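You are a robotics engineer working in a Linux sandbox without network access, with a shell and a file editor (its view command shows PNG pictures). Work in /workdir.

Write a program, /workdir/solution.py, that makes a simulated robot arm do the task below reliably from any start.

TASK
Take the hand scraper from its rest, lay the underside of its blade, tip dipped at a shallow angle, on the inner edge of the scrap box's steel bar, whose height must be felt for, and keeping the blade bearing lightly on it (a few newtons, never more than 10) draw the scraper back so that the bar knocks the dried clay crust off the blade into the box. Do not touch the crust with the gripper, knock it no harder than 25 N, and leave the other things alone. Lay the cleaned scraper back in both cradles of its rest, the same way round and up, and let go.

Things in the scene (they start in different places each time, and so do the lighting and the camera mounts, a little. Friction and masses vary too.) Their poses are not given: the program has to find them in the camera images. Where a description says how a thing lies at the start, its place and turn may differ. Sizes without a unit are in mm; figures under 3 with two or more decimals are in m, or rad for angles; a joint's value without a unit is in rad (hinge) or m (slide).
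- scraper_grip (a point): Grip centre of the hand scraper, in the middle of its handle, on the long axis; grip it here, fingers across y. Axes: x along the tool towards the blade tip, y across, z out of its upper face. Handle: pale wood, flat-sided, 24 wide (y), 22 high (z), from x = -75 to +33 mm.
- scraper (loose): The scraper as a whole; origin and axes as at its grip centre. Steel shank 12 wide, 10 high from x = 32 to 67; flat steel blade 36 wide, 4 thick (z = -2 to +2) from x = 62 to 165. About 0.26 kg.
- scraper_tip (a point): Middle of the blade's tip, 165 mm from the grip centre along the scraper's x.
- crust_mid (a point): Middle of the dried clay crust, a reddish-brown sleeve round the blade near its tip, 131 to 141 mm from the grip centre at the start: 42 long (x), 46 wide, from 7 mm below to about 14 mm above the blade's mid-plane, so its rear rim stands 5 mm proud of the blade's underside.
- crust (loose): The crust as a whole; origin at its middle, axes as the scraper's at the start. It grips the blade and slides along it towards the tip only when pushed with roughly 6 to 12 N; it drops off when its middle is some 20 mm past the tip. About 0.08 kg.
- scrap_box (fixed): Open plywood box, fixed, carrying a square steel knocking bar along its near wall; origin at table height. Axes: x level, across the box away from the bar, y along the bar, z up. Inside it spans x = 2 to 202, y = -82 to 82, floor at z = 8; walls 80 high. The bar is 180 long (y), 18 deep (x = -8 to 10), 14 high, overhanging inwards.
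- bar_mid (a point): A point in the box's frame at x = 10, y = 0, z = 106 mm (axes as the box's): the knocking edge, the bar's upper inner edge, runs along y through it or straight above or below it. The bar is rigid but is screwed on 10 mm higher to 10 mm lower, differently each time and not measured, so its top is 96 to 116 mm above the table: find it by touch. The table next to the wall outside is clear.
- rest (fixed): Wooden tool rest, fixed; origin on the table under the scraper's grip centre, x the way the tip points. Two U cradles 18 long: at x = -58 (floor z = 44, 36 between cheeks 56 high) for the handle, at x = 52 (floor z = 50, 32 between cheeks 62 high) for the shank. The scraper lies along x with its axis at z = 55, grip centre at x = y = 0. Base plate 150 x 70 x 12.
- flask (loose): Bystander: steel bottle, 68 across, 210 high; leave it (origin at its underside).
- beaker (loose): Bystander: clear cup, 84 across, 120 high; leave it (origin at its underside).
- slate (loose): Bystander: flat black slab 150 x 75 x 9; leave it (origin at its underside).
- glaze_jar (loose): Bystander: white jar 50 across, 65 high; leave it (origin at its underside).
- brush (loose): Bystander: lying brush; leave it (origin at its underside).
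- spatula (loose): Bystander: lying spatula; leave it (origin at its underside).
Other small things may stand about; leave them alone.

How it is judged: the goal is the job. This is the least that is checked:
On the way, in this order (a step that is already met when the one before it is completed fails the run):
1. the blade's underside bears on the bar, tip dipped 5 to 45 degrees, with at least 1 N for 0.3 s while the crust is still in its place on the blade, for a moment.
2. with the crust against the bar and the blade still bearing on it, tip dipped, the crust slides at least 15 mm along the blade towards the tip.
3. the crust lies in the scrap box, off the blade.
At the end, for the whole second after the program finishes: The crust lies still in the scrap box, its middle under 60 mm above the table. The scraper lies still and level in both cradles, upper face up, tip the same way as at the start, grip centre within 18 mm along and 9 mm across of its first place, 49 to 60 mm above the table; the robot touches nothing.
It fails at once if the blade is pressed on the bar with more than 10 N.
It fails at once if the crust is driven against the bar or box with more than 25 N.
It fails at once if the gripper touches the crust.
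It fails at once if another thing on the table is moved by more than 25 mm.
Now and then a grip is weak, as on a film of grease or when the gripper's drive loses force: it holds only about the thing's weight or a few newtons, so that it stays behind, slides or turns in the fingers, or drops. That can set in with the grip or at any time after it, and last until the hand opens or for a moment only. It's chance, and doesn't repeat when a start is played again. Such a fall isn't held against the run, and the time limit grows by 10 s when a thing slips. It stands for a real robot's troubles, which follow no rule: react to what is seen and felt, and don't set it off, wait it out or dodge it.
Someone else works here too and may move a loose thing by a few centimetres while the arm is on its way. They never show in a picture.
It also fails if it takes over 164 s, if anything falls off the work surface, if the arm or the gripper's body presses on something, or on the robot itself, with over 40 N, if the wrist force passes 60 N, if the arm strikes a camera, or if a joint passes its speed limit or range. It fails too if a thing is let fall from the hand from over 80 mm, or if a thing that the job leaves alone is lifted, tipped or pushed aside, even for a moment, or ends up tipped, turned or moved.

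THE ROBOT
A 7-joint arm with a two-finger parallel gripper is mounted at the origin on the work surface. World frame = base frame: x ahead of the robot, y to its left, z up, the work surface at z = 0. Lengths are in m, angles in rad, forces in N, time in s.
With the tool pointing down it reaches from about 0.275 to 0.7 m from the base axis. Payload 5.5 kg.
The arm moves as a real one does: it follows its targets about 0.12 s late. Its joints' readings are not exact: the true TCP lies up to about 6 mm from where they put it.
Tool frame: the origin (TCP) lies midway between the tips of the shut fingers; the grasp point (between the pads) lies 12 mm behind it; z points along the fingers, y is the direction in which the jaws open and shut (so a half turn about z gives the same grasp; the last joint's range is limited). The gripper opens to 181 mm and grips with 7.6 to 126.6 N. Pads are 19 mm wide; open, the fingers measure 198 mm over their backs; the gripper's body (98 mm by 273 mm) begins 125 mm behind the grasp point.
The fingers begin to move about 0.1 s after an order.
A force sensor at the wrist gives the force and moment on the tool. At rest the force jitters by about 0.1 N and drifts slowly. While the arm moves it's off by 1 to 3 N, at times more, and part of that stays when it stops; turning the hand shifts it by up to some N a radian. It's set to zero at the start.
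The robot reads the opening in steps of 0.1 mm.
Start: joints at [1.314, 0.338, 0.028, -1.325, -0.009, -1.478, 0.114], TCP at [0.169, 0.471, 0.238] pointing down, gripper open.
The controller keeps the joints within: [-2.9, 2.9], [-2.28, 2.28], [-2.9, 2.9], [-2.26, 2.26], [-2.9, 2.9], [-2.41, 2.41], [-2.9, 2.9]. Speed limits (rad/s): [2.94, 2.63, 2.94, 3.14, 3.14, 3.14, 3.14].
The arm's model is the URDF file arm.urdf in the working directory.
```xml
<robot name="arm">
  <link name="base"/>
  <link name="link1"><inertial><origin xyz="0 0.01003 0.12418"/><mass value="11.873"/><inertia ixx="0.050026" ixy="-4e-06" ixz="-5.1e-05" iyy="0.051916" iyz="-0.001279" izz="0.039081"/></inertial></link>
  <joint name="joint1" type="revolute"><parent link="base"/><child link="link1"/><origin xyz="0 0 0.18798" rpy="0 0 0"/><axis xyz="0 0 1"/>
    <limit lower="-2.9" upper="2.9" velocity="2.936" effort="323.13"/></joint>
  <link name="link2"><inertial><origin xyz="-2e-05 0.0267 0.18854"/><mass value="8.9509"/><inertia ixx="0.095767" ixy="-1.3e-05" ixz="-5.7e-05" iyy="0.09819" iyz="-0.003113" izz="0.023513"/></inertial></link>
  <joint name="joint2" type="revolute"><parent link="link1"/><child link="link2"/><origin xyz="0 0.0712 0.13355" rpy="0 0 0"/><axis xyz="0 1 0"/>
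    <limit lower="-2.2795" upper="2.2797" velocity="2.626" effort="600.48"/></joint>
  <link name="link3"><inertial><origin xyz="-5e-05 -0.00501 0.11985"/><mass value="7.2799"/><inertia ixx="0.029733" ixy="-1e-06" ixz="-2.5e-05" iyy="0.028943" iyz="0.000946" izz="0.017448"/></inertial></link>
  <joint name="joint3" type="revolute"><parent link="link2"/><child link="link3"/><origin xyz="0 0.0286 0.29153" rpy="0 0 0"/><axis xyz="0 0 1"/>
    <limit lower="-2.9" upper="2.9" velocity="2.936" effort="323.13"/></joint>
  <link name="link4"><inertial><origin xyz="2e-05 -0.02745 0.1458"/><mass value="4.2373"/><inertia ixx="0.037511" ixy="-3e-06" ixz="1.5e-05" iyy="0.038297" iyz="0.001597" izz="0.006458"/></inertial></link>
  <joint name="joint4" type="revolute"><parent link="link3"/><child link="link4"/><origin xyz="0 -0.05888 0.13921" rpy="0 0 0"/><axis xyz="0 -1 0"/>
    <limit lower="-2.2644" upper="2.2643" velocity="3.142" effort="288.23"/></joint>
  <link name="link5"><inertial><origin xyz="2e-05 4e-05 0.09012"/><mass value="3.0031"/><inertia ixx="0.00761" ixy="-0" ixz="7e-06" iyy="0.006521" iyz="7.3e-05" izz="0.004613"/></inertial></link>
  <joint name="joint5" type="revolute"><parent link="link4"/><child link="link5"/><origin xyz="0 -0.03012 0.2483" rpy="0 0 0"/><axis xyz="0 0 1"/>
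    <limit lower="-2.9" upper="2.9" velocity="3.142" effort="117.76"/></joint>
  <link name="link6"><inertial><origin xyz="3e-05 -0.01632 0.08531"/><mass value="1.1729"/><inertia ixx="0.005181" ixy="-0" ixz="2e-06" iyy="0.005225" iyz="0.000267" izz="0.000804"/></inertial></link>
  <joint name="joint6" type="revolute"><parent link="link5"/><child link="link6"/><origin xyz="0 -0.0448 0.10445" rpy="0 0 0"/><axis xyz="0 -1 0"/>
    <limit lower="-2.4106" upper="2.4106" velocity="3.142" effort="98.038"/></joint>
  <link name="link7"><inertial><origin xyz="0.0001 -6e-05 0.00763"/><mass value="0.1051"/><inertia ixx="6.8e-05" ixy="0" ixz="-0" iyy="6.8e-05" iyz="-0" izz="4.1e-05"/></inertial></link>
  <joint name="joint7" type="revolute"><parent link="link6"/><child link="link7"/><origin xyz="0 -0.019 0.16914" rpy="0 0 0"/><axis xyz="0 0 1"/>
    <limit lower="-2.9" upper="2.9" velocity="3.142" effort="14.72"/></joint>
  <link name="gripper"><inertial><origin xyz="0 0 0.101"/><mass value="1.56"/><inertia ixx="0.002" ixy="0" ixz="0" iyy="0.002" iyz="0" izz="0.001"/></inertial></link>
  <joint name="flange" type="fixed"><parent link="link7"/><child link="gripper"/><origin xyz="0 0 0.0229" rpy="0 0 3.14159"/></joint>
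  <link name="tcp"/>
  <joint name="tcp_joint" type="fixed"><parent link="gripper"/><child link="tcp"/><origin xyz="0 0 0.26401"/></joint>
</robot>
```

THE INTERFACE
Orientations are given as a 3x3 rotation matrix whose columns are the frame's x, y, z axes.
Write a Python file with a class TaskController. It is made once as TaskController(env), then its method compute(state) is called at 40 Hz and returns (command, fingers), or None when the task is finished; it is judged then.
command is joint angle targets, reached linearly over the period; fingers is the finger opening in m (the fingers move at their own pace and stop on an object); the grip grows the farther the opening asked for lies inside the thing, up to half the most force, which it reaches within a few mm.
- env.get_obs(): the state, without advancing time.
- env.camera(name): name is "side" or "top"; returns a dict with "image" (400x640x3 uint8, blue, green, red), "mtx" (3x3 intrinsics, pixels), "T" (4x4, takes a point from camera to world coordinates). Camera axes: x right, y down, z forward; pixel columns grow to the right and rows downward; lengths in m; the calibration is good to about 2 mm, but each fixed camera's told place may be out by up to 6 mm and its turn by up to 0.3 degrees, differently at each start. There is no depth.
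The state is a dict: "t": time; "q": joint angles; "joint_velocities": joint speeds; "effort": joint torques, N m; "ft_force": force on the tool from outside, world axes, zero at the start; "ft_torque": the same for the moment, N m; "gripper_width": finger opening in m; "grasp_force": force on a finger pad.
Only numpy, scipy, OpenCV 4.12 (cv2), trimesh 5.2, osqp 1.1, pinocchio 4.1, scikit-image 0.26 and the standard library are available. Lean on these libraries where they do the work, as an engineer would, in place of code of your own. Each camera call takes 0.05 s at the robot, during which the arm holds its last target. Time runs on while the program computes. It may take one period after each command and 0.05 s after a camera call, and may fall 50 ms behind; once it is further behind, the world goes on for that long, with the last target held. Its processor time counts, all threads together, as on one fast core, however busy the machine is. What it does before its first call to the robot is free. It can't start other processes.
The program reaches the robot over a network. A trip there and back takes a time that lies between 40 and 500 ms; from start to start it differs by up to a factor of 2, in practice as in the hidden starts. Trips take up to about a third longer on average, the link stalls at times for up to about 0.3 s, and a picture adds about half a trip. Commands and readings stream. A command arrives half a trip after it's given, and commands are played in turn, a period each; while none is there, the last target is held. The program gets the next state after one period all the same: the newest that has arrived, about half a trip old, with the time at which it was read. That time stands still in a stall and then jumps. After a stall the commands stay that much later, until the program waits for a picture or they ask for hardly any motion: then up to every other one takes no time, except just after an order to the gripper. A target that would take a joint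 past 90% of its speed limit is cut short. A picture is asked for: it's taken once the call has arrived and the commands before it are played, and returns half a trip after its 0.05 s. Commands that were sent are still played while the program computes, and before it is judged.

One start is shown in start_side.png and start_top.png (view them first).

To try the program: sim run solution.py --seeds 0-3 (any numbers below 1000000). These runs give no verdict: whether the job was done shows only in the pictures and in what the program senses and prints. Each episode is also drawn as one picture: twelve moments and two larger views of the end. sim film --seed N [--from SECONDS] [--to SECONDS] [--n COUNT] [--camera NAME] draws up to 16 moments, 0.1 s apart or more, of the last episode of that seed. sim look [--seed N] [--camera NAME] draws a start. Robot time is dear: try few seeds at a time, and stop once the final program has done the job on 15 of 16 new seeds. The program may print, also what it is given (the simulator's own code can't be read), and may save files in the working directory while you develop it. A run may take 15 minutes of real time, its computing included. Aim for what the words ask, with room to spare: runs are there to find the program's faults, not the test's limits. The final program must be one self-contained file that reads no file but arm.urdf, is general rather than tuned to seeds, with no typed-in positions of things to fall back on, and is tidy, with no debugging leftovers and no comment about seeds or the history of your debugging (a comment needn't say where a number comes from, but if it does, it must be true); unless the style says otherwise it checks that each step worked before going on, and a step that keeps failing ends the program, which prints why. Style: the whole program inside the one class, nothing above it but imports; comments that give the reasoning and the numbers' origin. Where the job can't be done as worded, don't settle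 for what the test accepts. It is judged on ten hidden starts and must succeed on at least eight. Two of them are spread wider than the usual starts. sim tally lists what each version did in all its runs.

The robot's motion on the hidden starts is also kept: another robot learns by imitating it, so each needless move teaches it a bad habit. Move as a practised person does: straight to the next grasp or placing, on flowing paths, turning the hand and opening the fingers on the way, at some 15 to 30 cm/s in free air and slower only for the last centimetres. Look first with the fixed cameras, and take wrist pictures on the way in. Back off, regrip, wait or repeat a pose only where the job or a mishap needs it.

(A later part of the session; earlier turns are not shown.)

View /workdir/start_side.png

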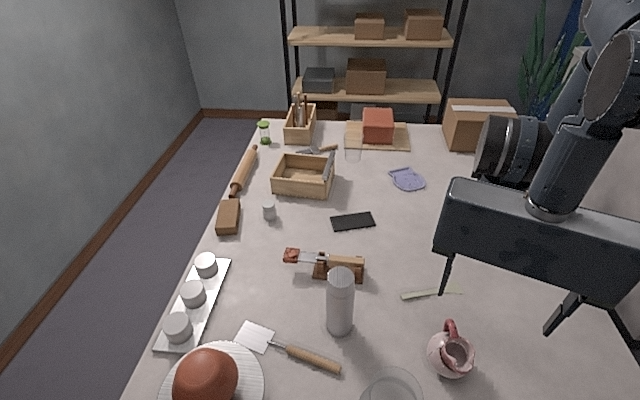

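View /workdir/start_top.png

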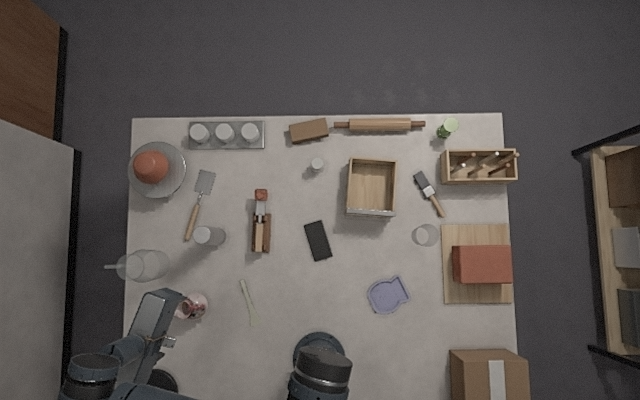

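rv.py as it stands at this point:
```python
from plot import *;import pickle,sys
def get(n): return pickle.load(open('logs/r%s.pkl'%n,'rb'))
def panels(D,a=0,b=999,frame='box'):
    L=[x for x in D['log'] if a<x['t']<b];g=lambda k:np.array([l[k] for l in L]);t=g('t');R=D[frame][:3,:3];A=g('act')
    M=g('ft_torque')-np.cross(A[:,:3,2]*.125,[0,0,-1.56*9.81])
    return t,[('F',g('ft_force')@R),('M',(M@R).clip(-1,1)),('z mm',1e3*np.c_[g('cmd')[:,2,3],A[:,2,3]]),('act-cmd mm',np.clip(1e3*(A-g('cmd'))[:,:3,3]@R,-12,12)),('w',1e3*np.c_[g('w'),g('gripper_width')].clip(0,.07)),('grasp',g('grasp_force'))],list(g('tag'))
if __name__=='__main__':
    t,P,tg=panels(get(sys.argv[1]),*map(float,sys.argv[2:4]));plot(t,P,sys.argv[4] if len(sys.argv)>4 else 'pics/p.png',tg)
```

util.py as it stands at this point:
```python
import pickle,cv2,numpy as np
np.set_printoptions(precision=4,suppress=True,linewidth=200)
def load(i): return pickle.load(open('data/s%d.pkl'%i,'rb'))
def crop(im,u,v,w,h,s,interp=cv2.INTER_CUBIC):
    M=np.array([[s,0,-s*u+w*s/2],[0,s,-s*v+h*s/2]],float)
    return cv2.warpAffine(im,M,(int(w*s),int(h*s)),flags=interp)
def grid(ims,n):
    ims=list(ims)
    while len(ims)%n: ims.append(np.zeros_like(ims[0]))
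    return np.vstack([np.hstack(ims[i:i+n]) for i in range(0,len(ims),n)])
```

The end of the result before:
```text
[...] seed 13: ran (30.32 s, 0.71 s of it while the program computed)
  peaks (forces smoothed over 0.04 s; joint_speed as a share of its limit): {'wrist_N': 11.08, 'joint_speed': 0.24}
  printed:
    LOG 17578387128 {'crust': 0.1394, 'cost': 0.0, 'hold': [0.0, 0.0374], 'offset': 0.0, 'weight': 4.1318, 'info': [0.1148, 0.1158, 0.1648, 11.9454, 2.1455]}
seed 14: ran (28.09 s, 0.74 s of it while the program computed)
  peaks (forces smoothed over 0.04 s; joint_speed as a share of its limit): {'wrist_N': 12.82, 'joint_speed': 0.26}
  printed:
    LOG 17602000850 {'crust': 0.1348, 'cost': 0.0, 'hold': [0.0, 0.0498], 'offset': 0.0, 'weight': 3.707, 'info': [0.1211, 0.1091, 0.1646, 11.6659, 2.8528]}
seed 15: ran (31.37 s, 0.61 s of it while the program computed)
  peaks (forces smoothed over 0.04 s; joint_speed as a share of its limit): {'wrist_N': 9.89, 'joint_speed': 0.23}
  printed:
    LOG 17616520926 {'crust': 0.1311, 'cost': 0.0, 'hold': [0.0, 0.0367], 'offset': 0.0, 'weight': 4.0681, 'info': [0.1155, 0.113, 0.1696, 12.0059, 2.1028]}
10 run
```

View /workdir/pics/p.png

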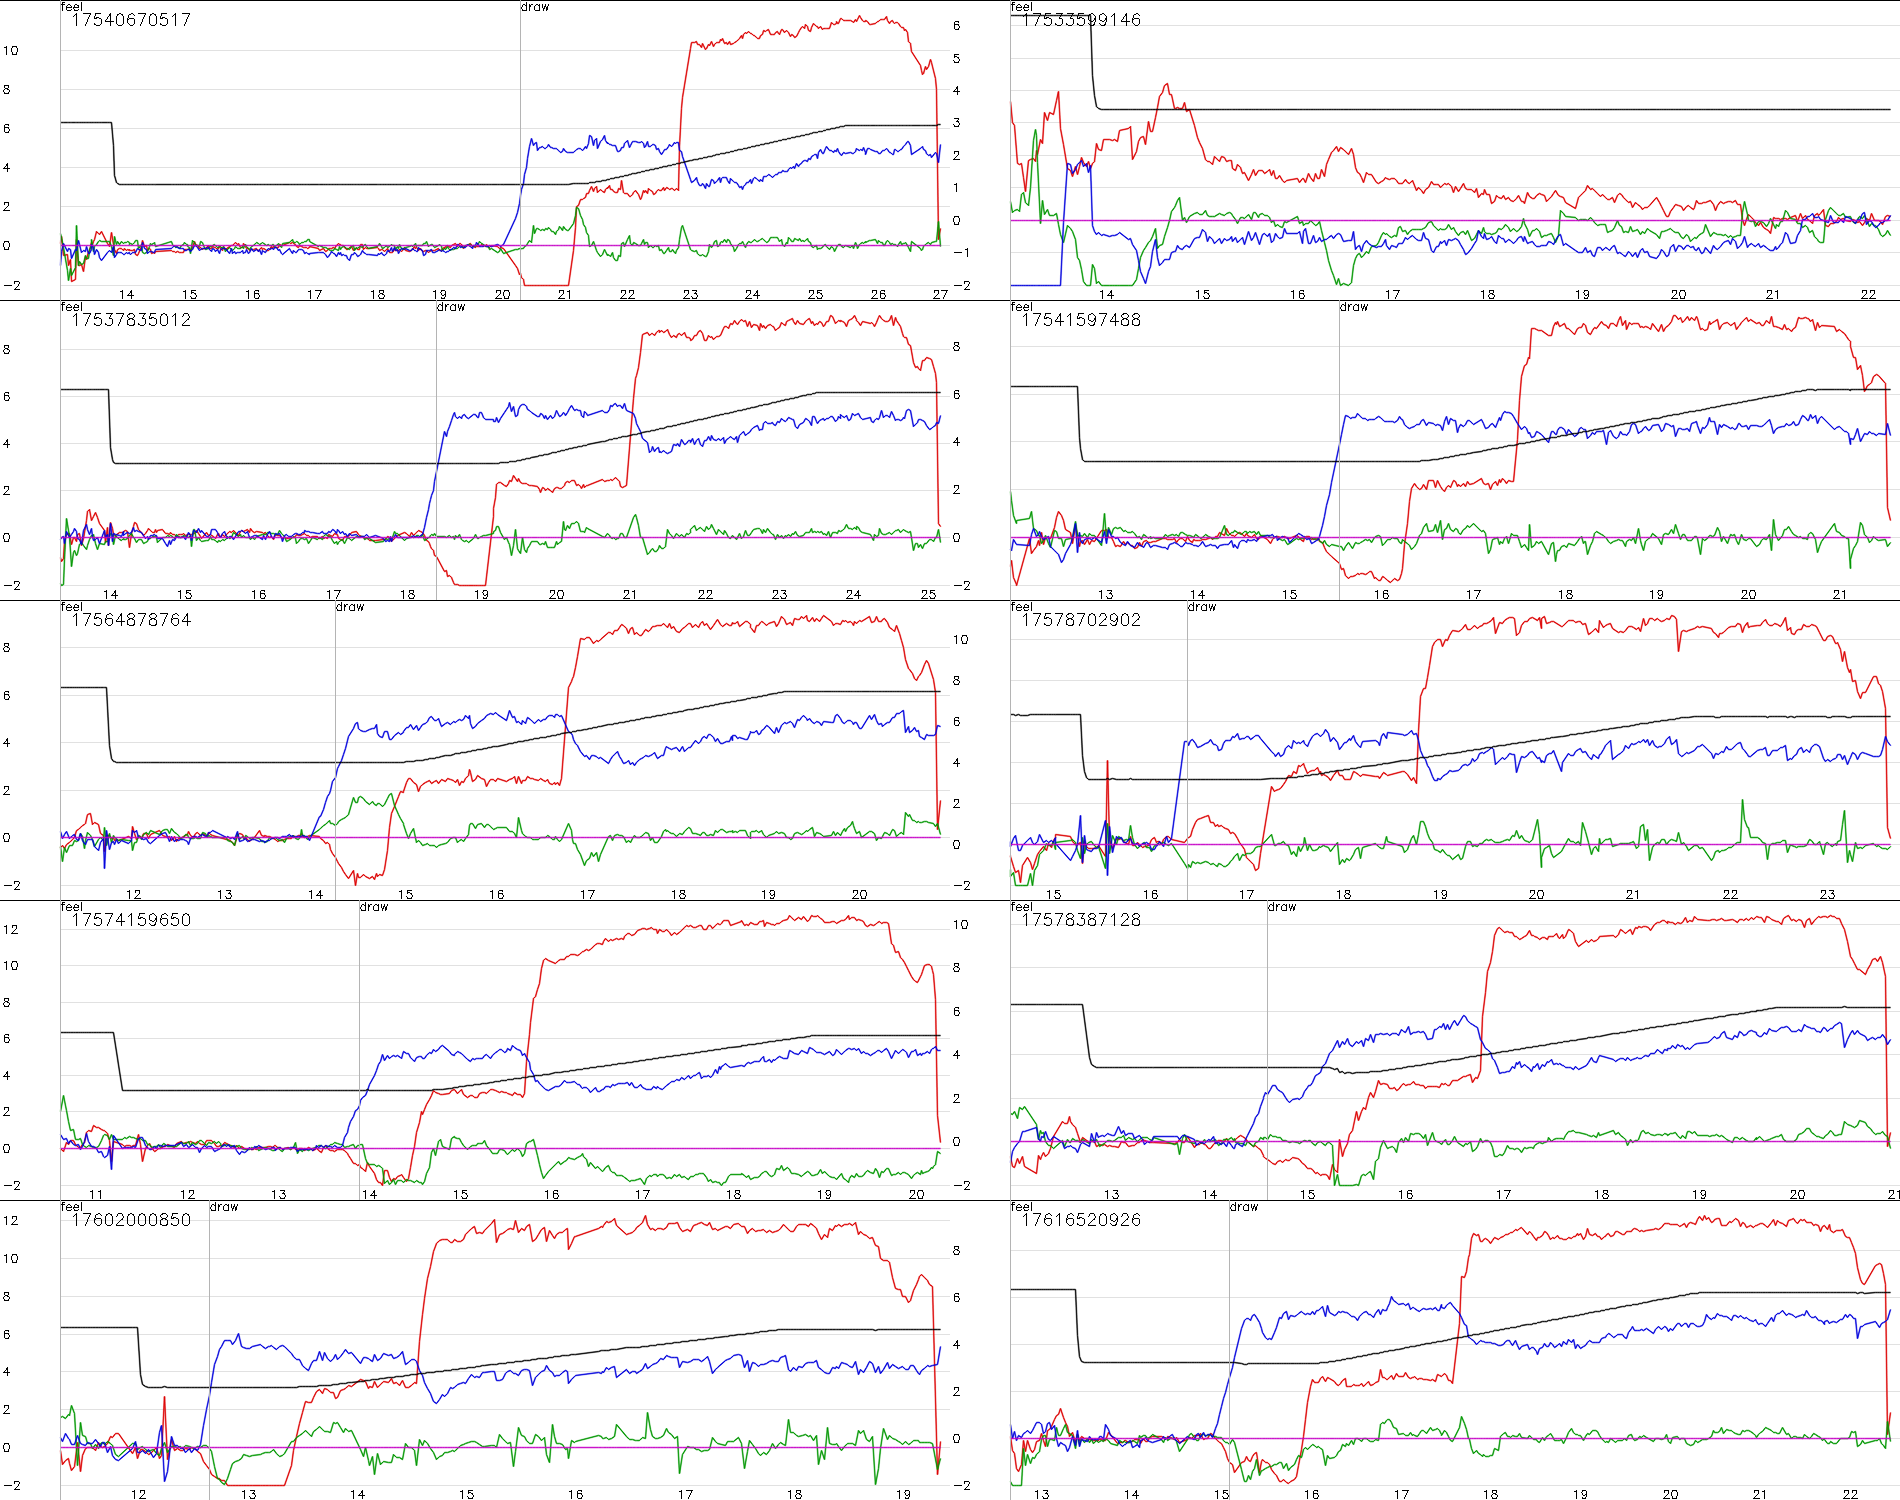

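```bash
cd /workdir; python - <<'E'
from rv import *
t,P,tg=panels(get(17533599146),6,99,'rest');plot(t,P,'pics/p.png',tg,H=170)
t,P,tg=panels(get(17578702902),6,16,'rest');plot(t,P,'pics/p2.png',tg,H=170)
E
sim film --seed 7 --from 9 --to 16 --n 12; sim film --seed 11 --from 8 --to 13 --n 8
```

View /workdir/pics/p.png

View /workdir/pics/p2.png

```text
picture: /workdir/pics/part_0_7.png
picture: /workdir/pics/part_1_11.png
```

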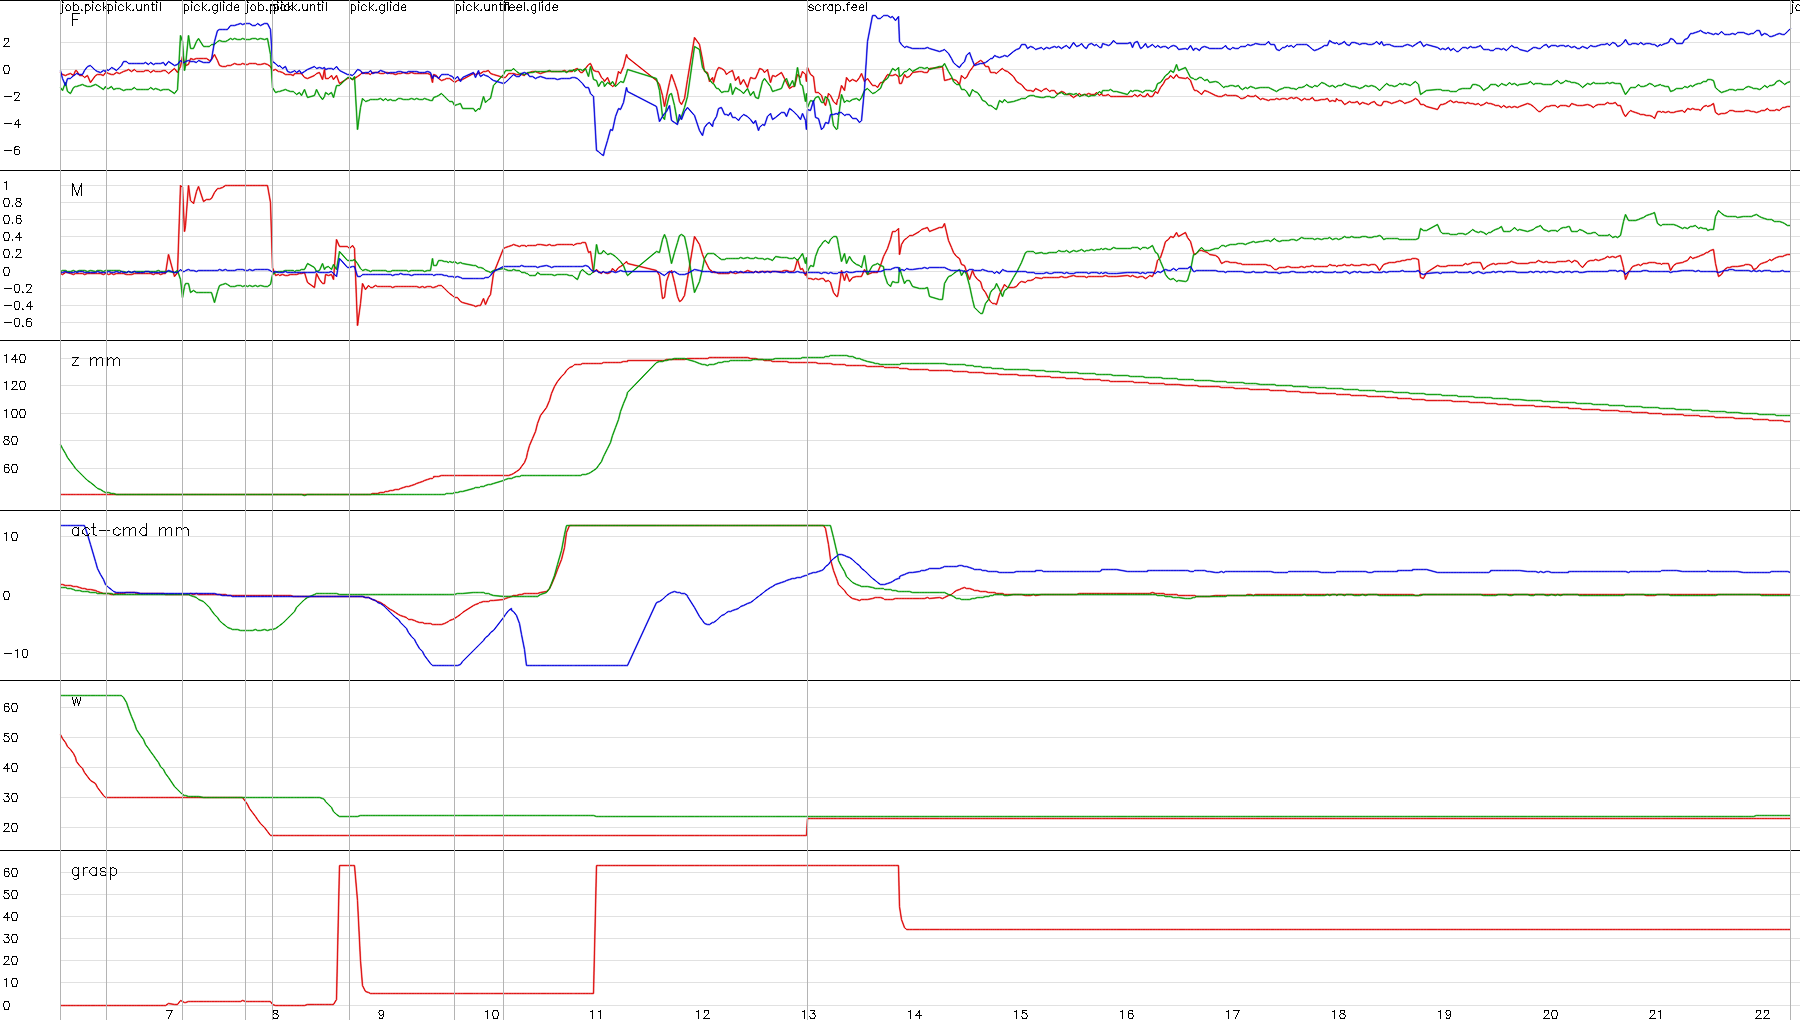

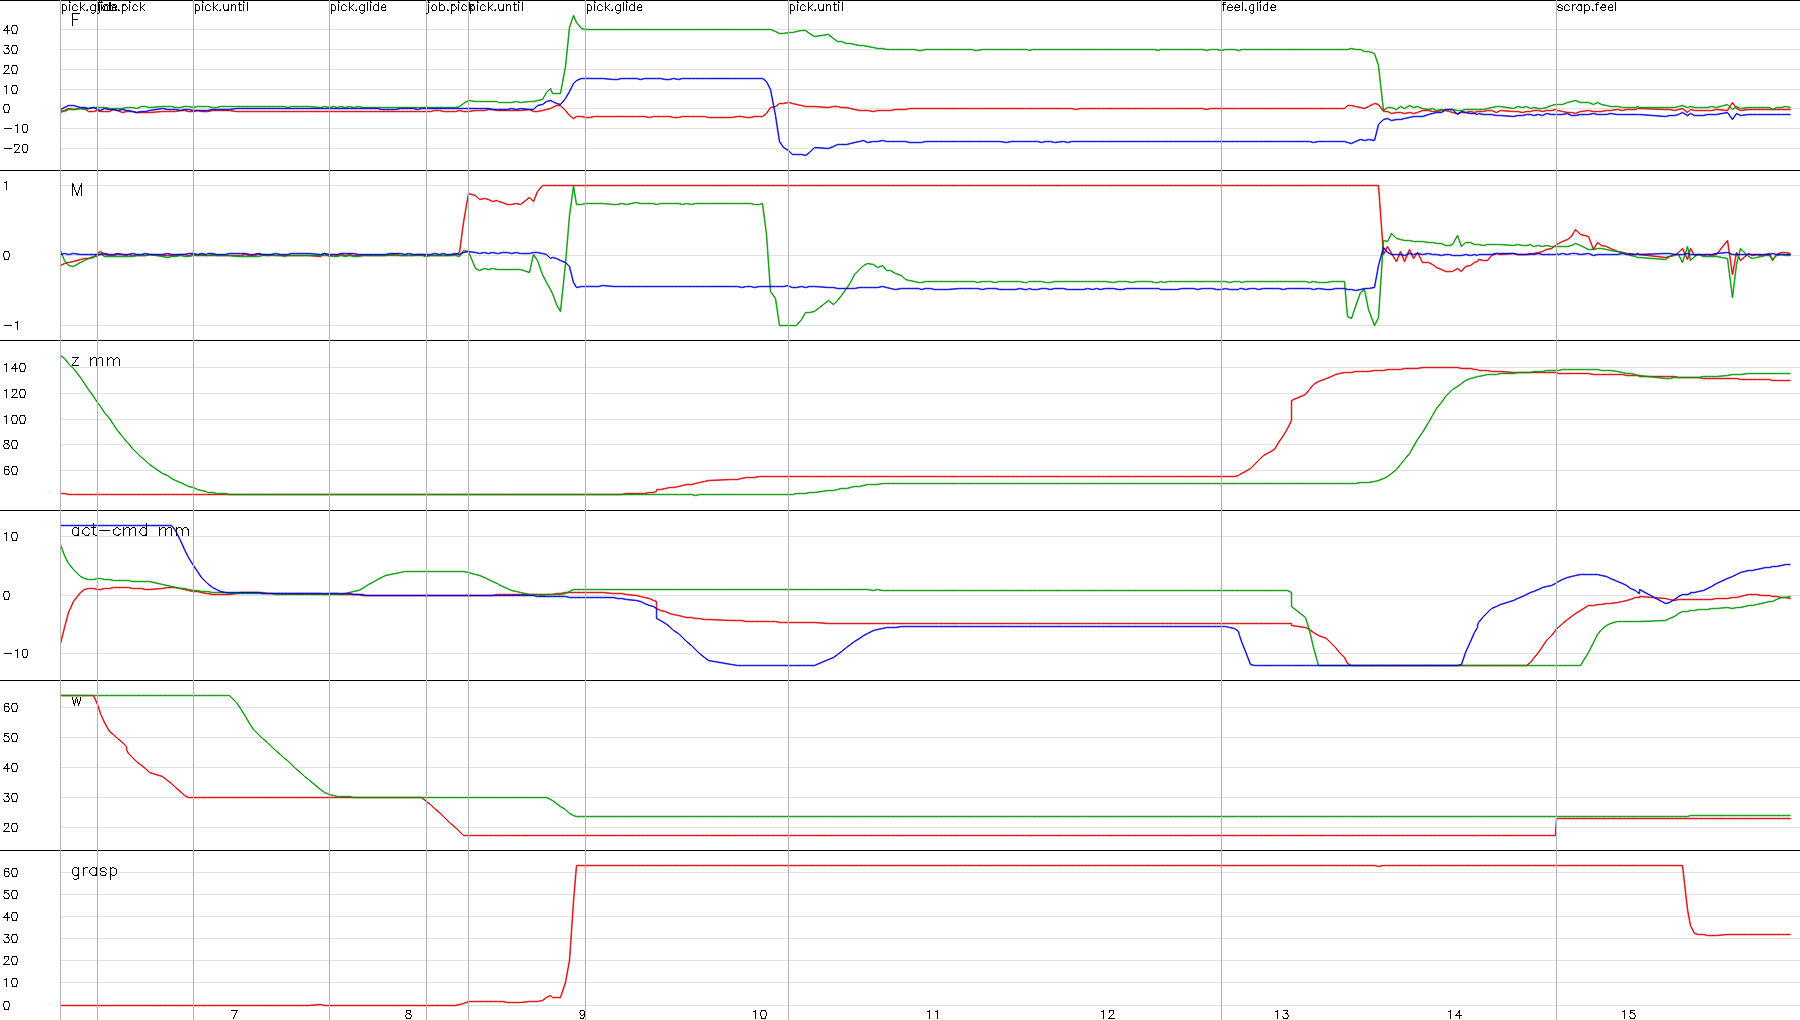

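View /workdir/pics/part_0_7.png

```bash
cd /workdir; python - <<'E'
from rv import *
import glob
from util import grid
np.set_printoptions(precision=2,suppress=True,linewidth=200)
ims=[]
for f in sorted(glob.glob('logs/r*'))[2:]:
    D=pickle.load(open(f,'rb'));R=D['rest'][:3,:3];L=[x for x in D['log'] if 'pick' in x['stack'] and .0245<x['gripper_width']<.062]
    u=[x for i,x in enumerate(L) if i==0 or x['t']>L[i-1]['t']]
    m0=np.median([x['ft_torque'] for x in u[:8]],0)
    print(f[6:-4],D['shift'] and round(D['shift'],4),' '.join('%.1f:%.2f/%+.2f'%(x['gripper_width']*1e3,x['grasp_force'],(x['ft_torque']-m0)@R[:,0]) for x in [x for x in u if x['grasp_force']>0][:9]))
    tops=[p for p in D['pics'] if p[0]=='top']
    if len(tops)>1: ims.append(cv2.addWeighted(tops[0][2]['image'],.5,255-tops[-1][2]['image'],.5,0)[90:350,110:530])
cv2.imwrite('pics/z.png',grid(ims,4))
E
```

View /workdir/pics/z.png

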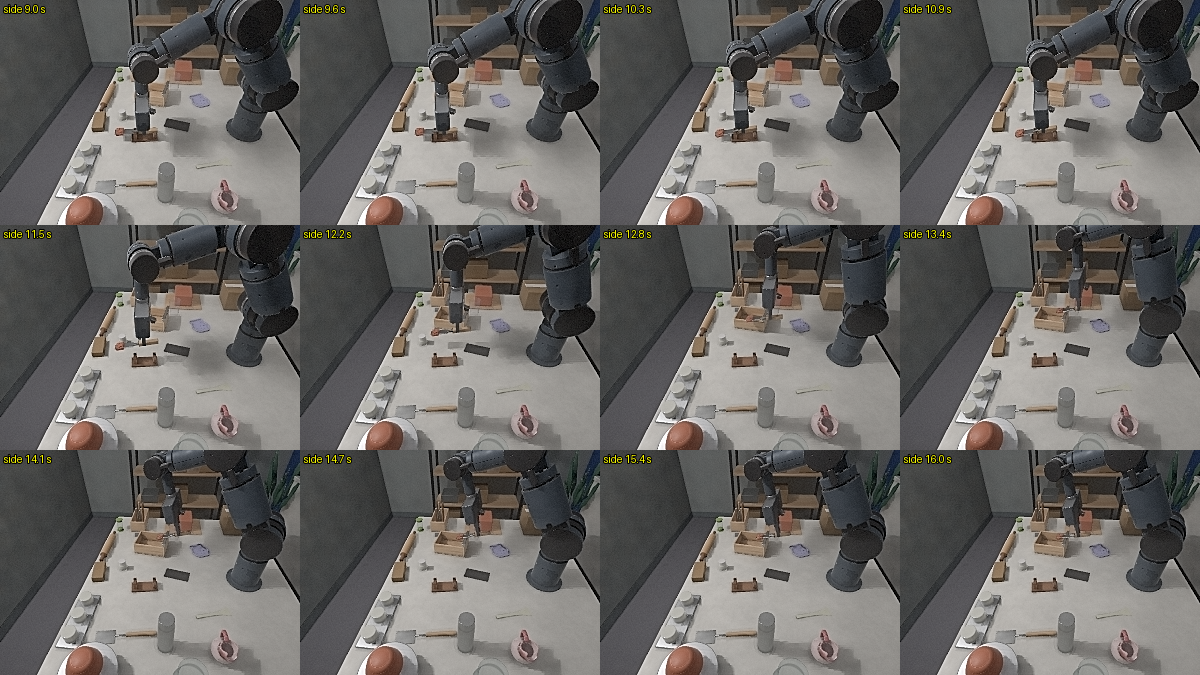

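```text
17439296354 None 
17441310465 0.0072 38.8:0.80/+0.53 37.5:0.07/+0.08 36.3:0.05/-0.00 35.1:0.09/+0.04 33.9:1.90/+1.09 30.6:1.67/+0.92 30.4:1.89/+1.04 30.2:1.90/+1.05 30.1:1.83/+1.00
17441494100 -0.0038 32.2:0.61/-0.49 31.2:0.00/+0.02 30.1:0.20/-0.10 30.1:0.14/-0.08 30.0:0.23/-0.12 30.0:0.24/-0.13 30.0:0.28/-0.14 30.0:0.23/-0.12 30.0:0.24/-0.13
17442719544 None 27.5:0.04/-0.01 27.1:0.20/-0.15 26.7:0.01/+0.04 26.1:0.23/-0.18 25.3:0.37/-0.17
17465782020 None 26.9:0.00/+0.00 25.8:0.56/+0.30 24.6:8.23/-0.31
17465928072 None 28.9:0.42/+0.33 27.7:0.01/-0.01 26.6:0.00/+0.01 25.4:0.05/+0.05
17533599146 0.0061 36.7:0.74/+0.23 33.8:0.00/-0.03 32.5:0.00/+0.02 31.6:1.82/+1.06 31.0:1.80/+1.00 30.6:0.98/+0.49 30.6:1.05/+0.56 30.4:1.79/+1.03 30.2:1.53/+0.85
17537835012 0.0088 42.1:0.03/+0.00 40.8:0.55/+0.44 39.6:0.12/+0.02 39.2:0.05/+0.04 38.4:0.23/+0.11 37.0:0.59/+0.24 35.8:2.35/+1.52 34.6:1.25/+0.67 31.3:0.72/+0.37
17540670517 0.0053 35.1:0.50/+0.15 33.8:0.12/+0.11 32.5:0.00/-0.02 30.5:0.36/+0.18 30.2:1.12/+0.63 30.1:1.24/+0.69 30.1:1.25/+0.70 30.1:1.43/+0.82 30.0:1.60/+0.92
17541597488 None 25.4:0.85/-0.58
17564878764 None 27.2:0.00/-0.00 26.1:0.21/-0.19 24.9:0.29/-0.08
17574159650 None 24.9:0.00/+0.01
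17578387128 None 25.8:1.00/+0.34 24.6:0.37/+0.22
17578702902 -0.004 32.5:0.03/-0.01 30.0:0.03/+0.04 30.0:0.83/+0.46 30.0:1.54/+0.88 30.0:1.48/+0.86 30.0:1.41/+0.80 30.0:1.43/+0.80 30.0:1.43/+0.80 30.0:1.39/+0.77
17602000850 None 25.4:0.91/+0.38 24.6:0.30/+0.20
17616520926 None 25.4:0.23/+0.07
```

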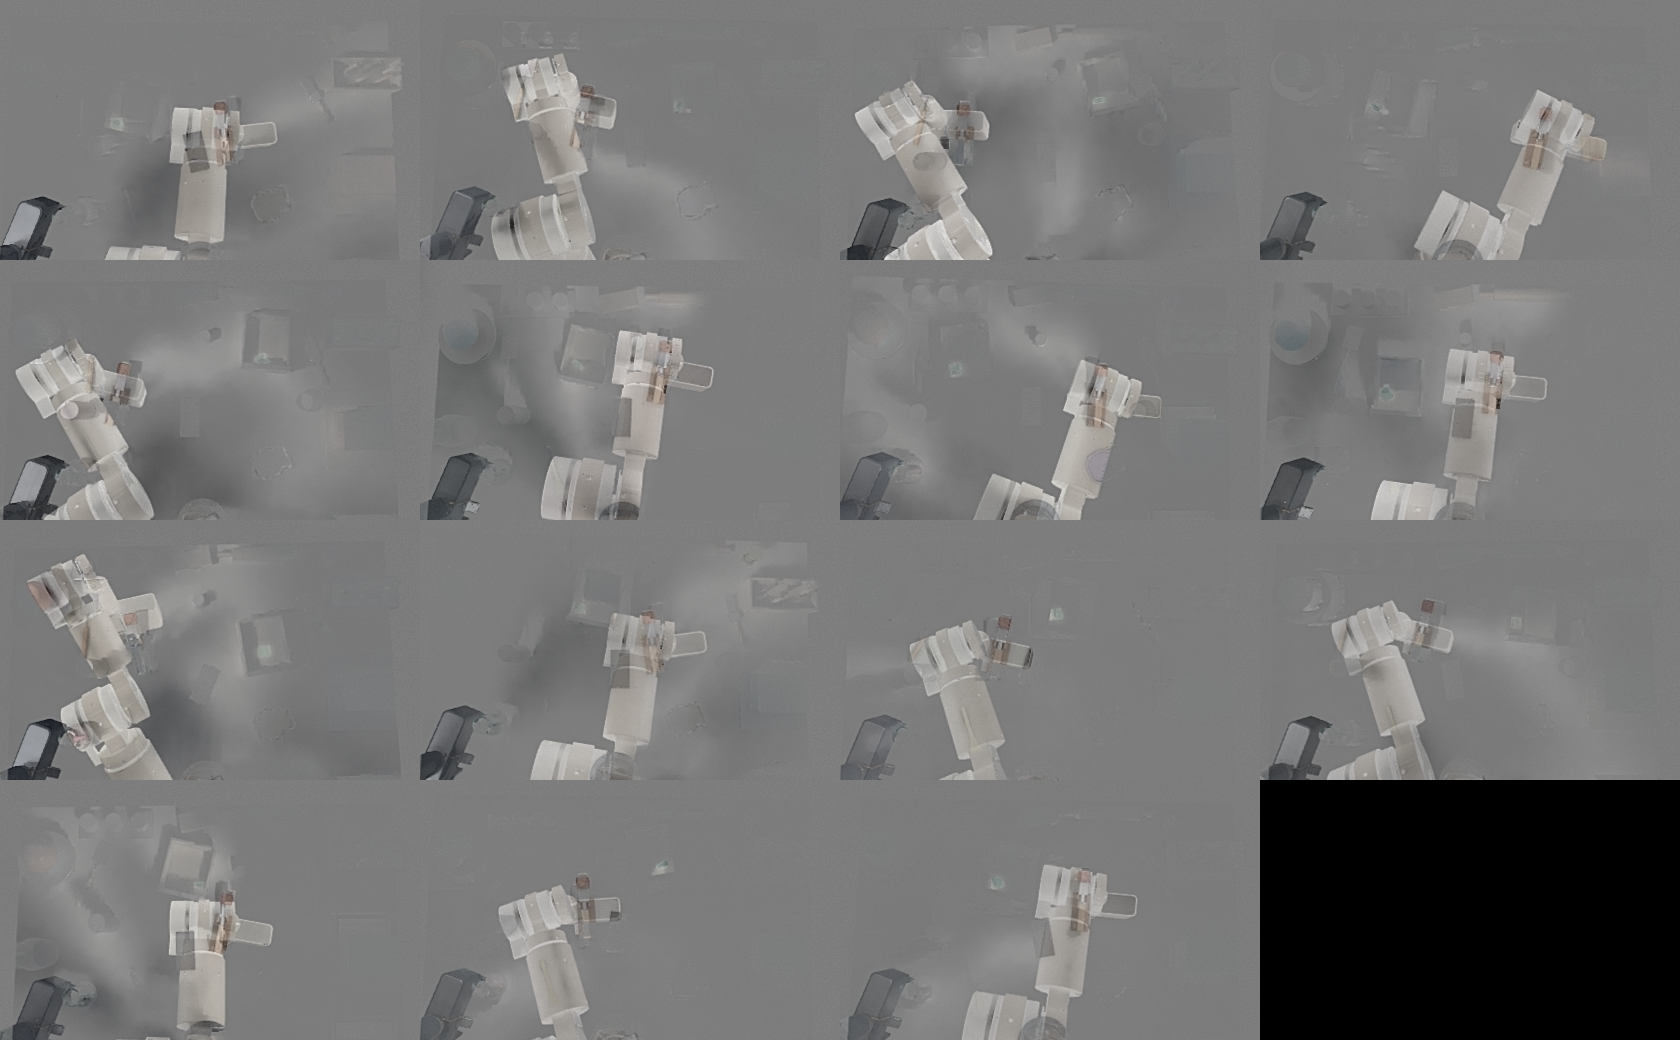

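```bash
cd /workdir; python - <<'E'
from rv import *
import glob
from util import grid
from scipy.ndimage import median_filter
ims=[];X=[];Y=[]
for f in sorted(glob.glob('logs/r*'))[2:]:
    D=pickle.load(open(f,'rb'));L=D['log'];L=[x for i,x in enumerate(L) if i==0 or x['t']>L[i-1]['t']]
    i0=next(i for i,x in enumerate(L) if 'feel' in x['stack']);L=L[i0:];g=lambda k:np.array([l[k] for l in L]);t=g('t');A=g('act')
    lean=g('hold')[:,1];xs=np.cos(lean)[:,None]*A[:,:3,0]-np.sin(lean)[:,None]*A[:,:3,2]
    M=g('ft_torque')-np.cross(A[:,:3,2]*(.19+.34*.27)+xs*(.052-g('hold')[:,:1])*.34,[0,0,-9.81]);My=-(M*A[:,:3,1]).sum(1);My-=np.median(My[:8])
    Fz=g('ft_force')[:,2];Fz-=np.median(Fz[:8])
    plot(t,[(f[6:-4],np.c_[My.clip(-.25,.25),median_filter(My,15).clip(-.25,.25),(median_filter(Fz,7)/20).clip(-.25,.25),A[:,2,3]])],'pics/t.png',W=640,H=250);ims.append(cv2.imread('pics/t.png'))
cv2.imwrite('pics/p.png',grid(ims,3))
E
```

View /workdir/pics/p.png

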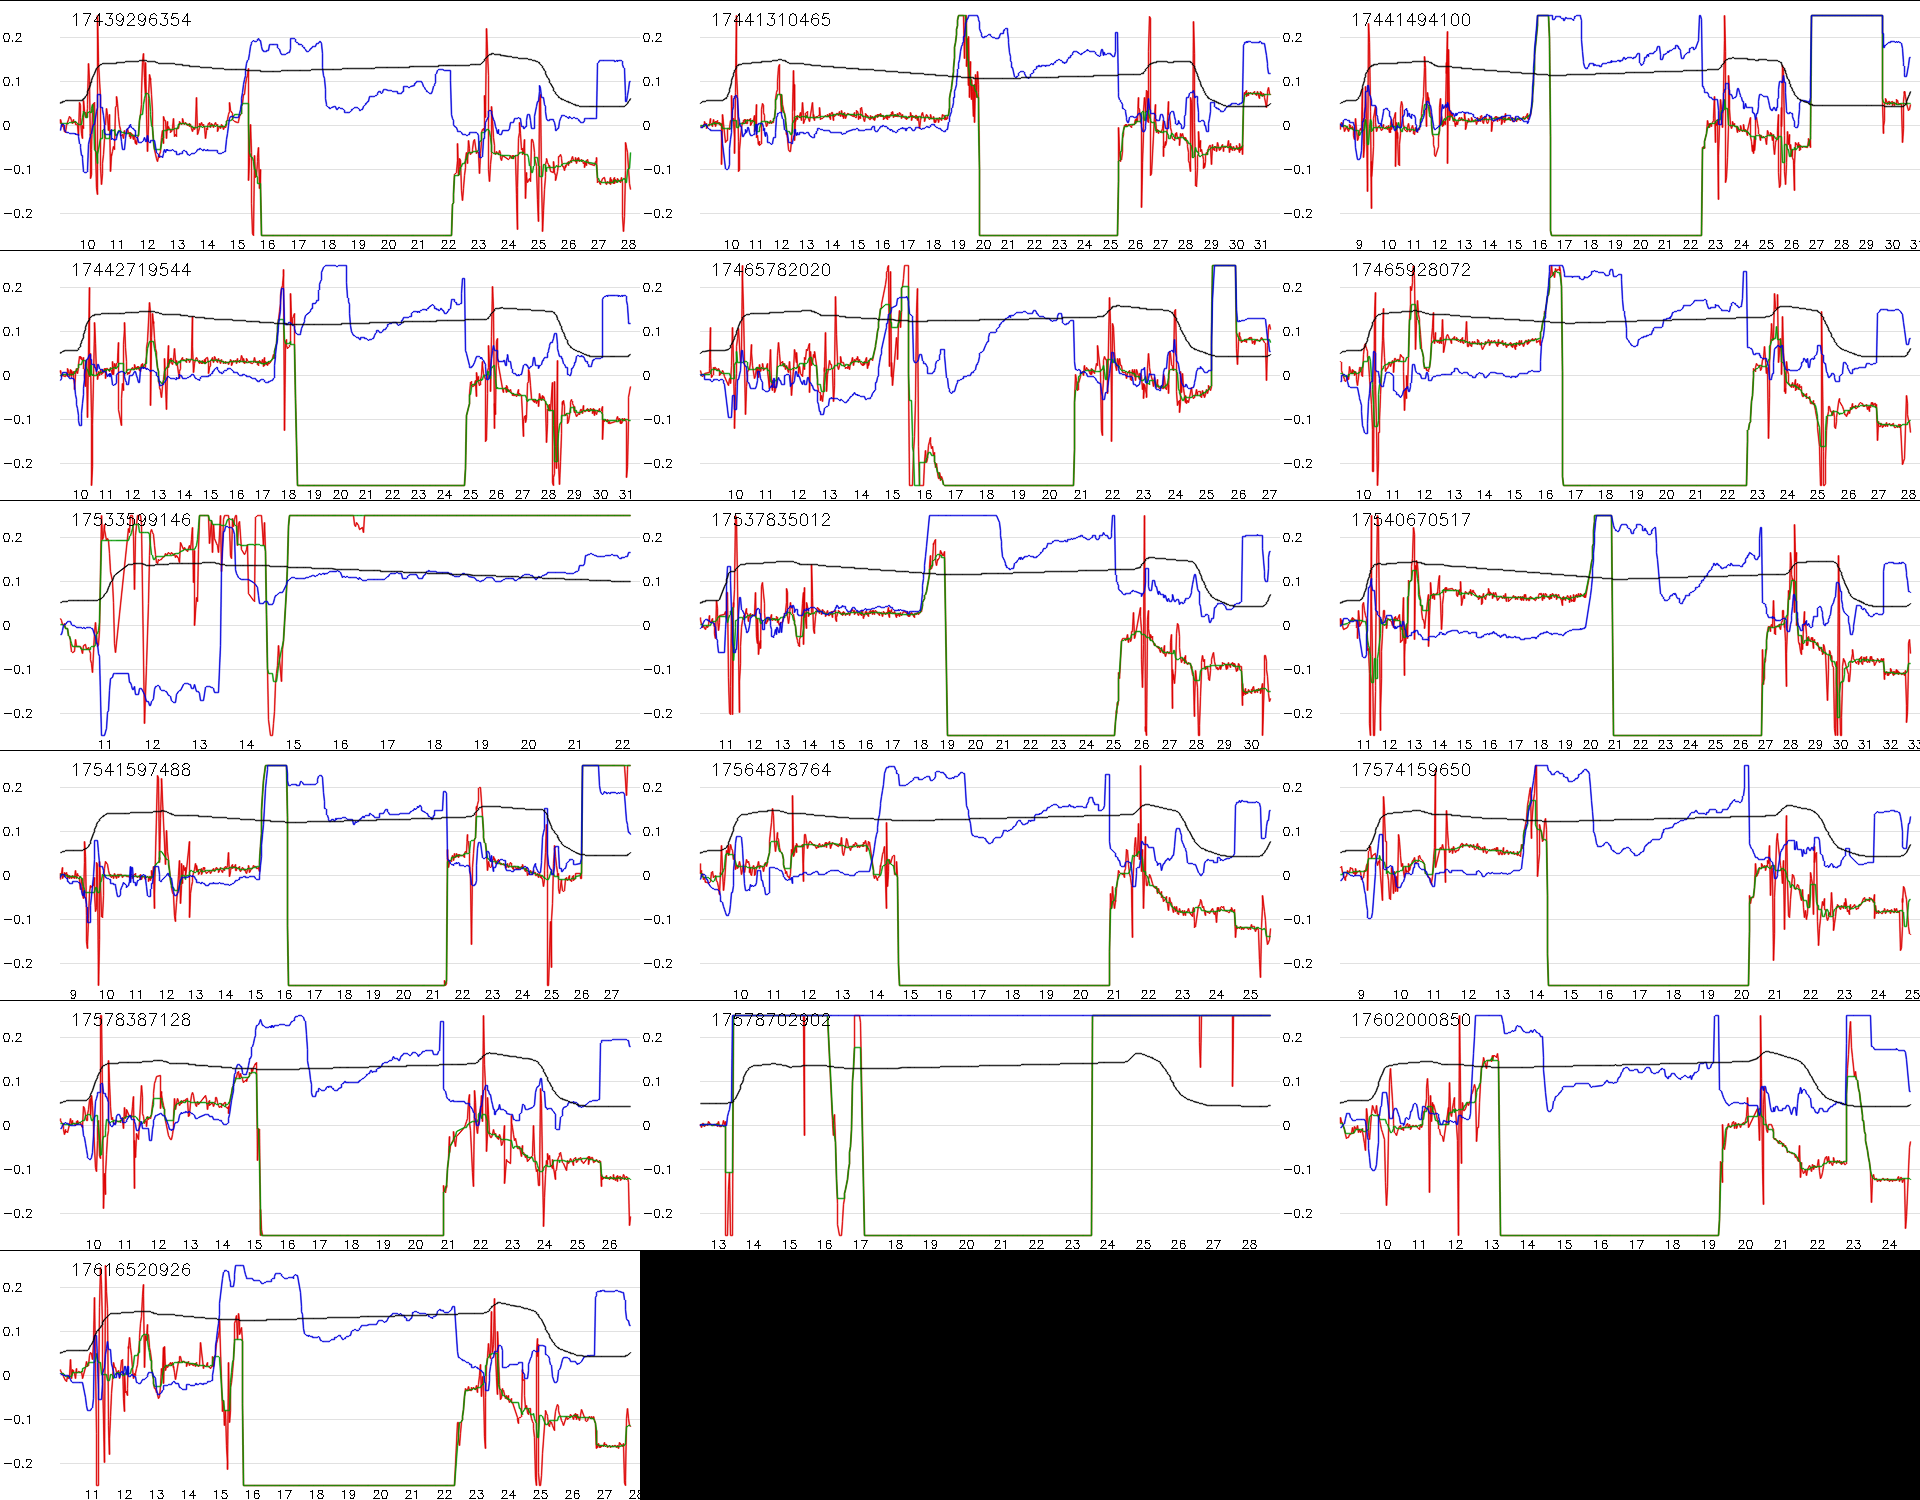

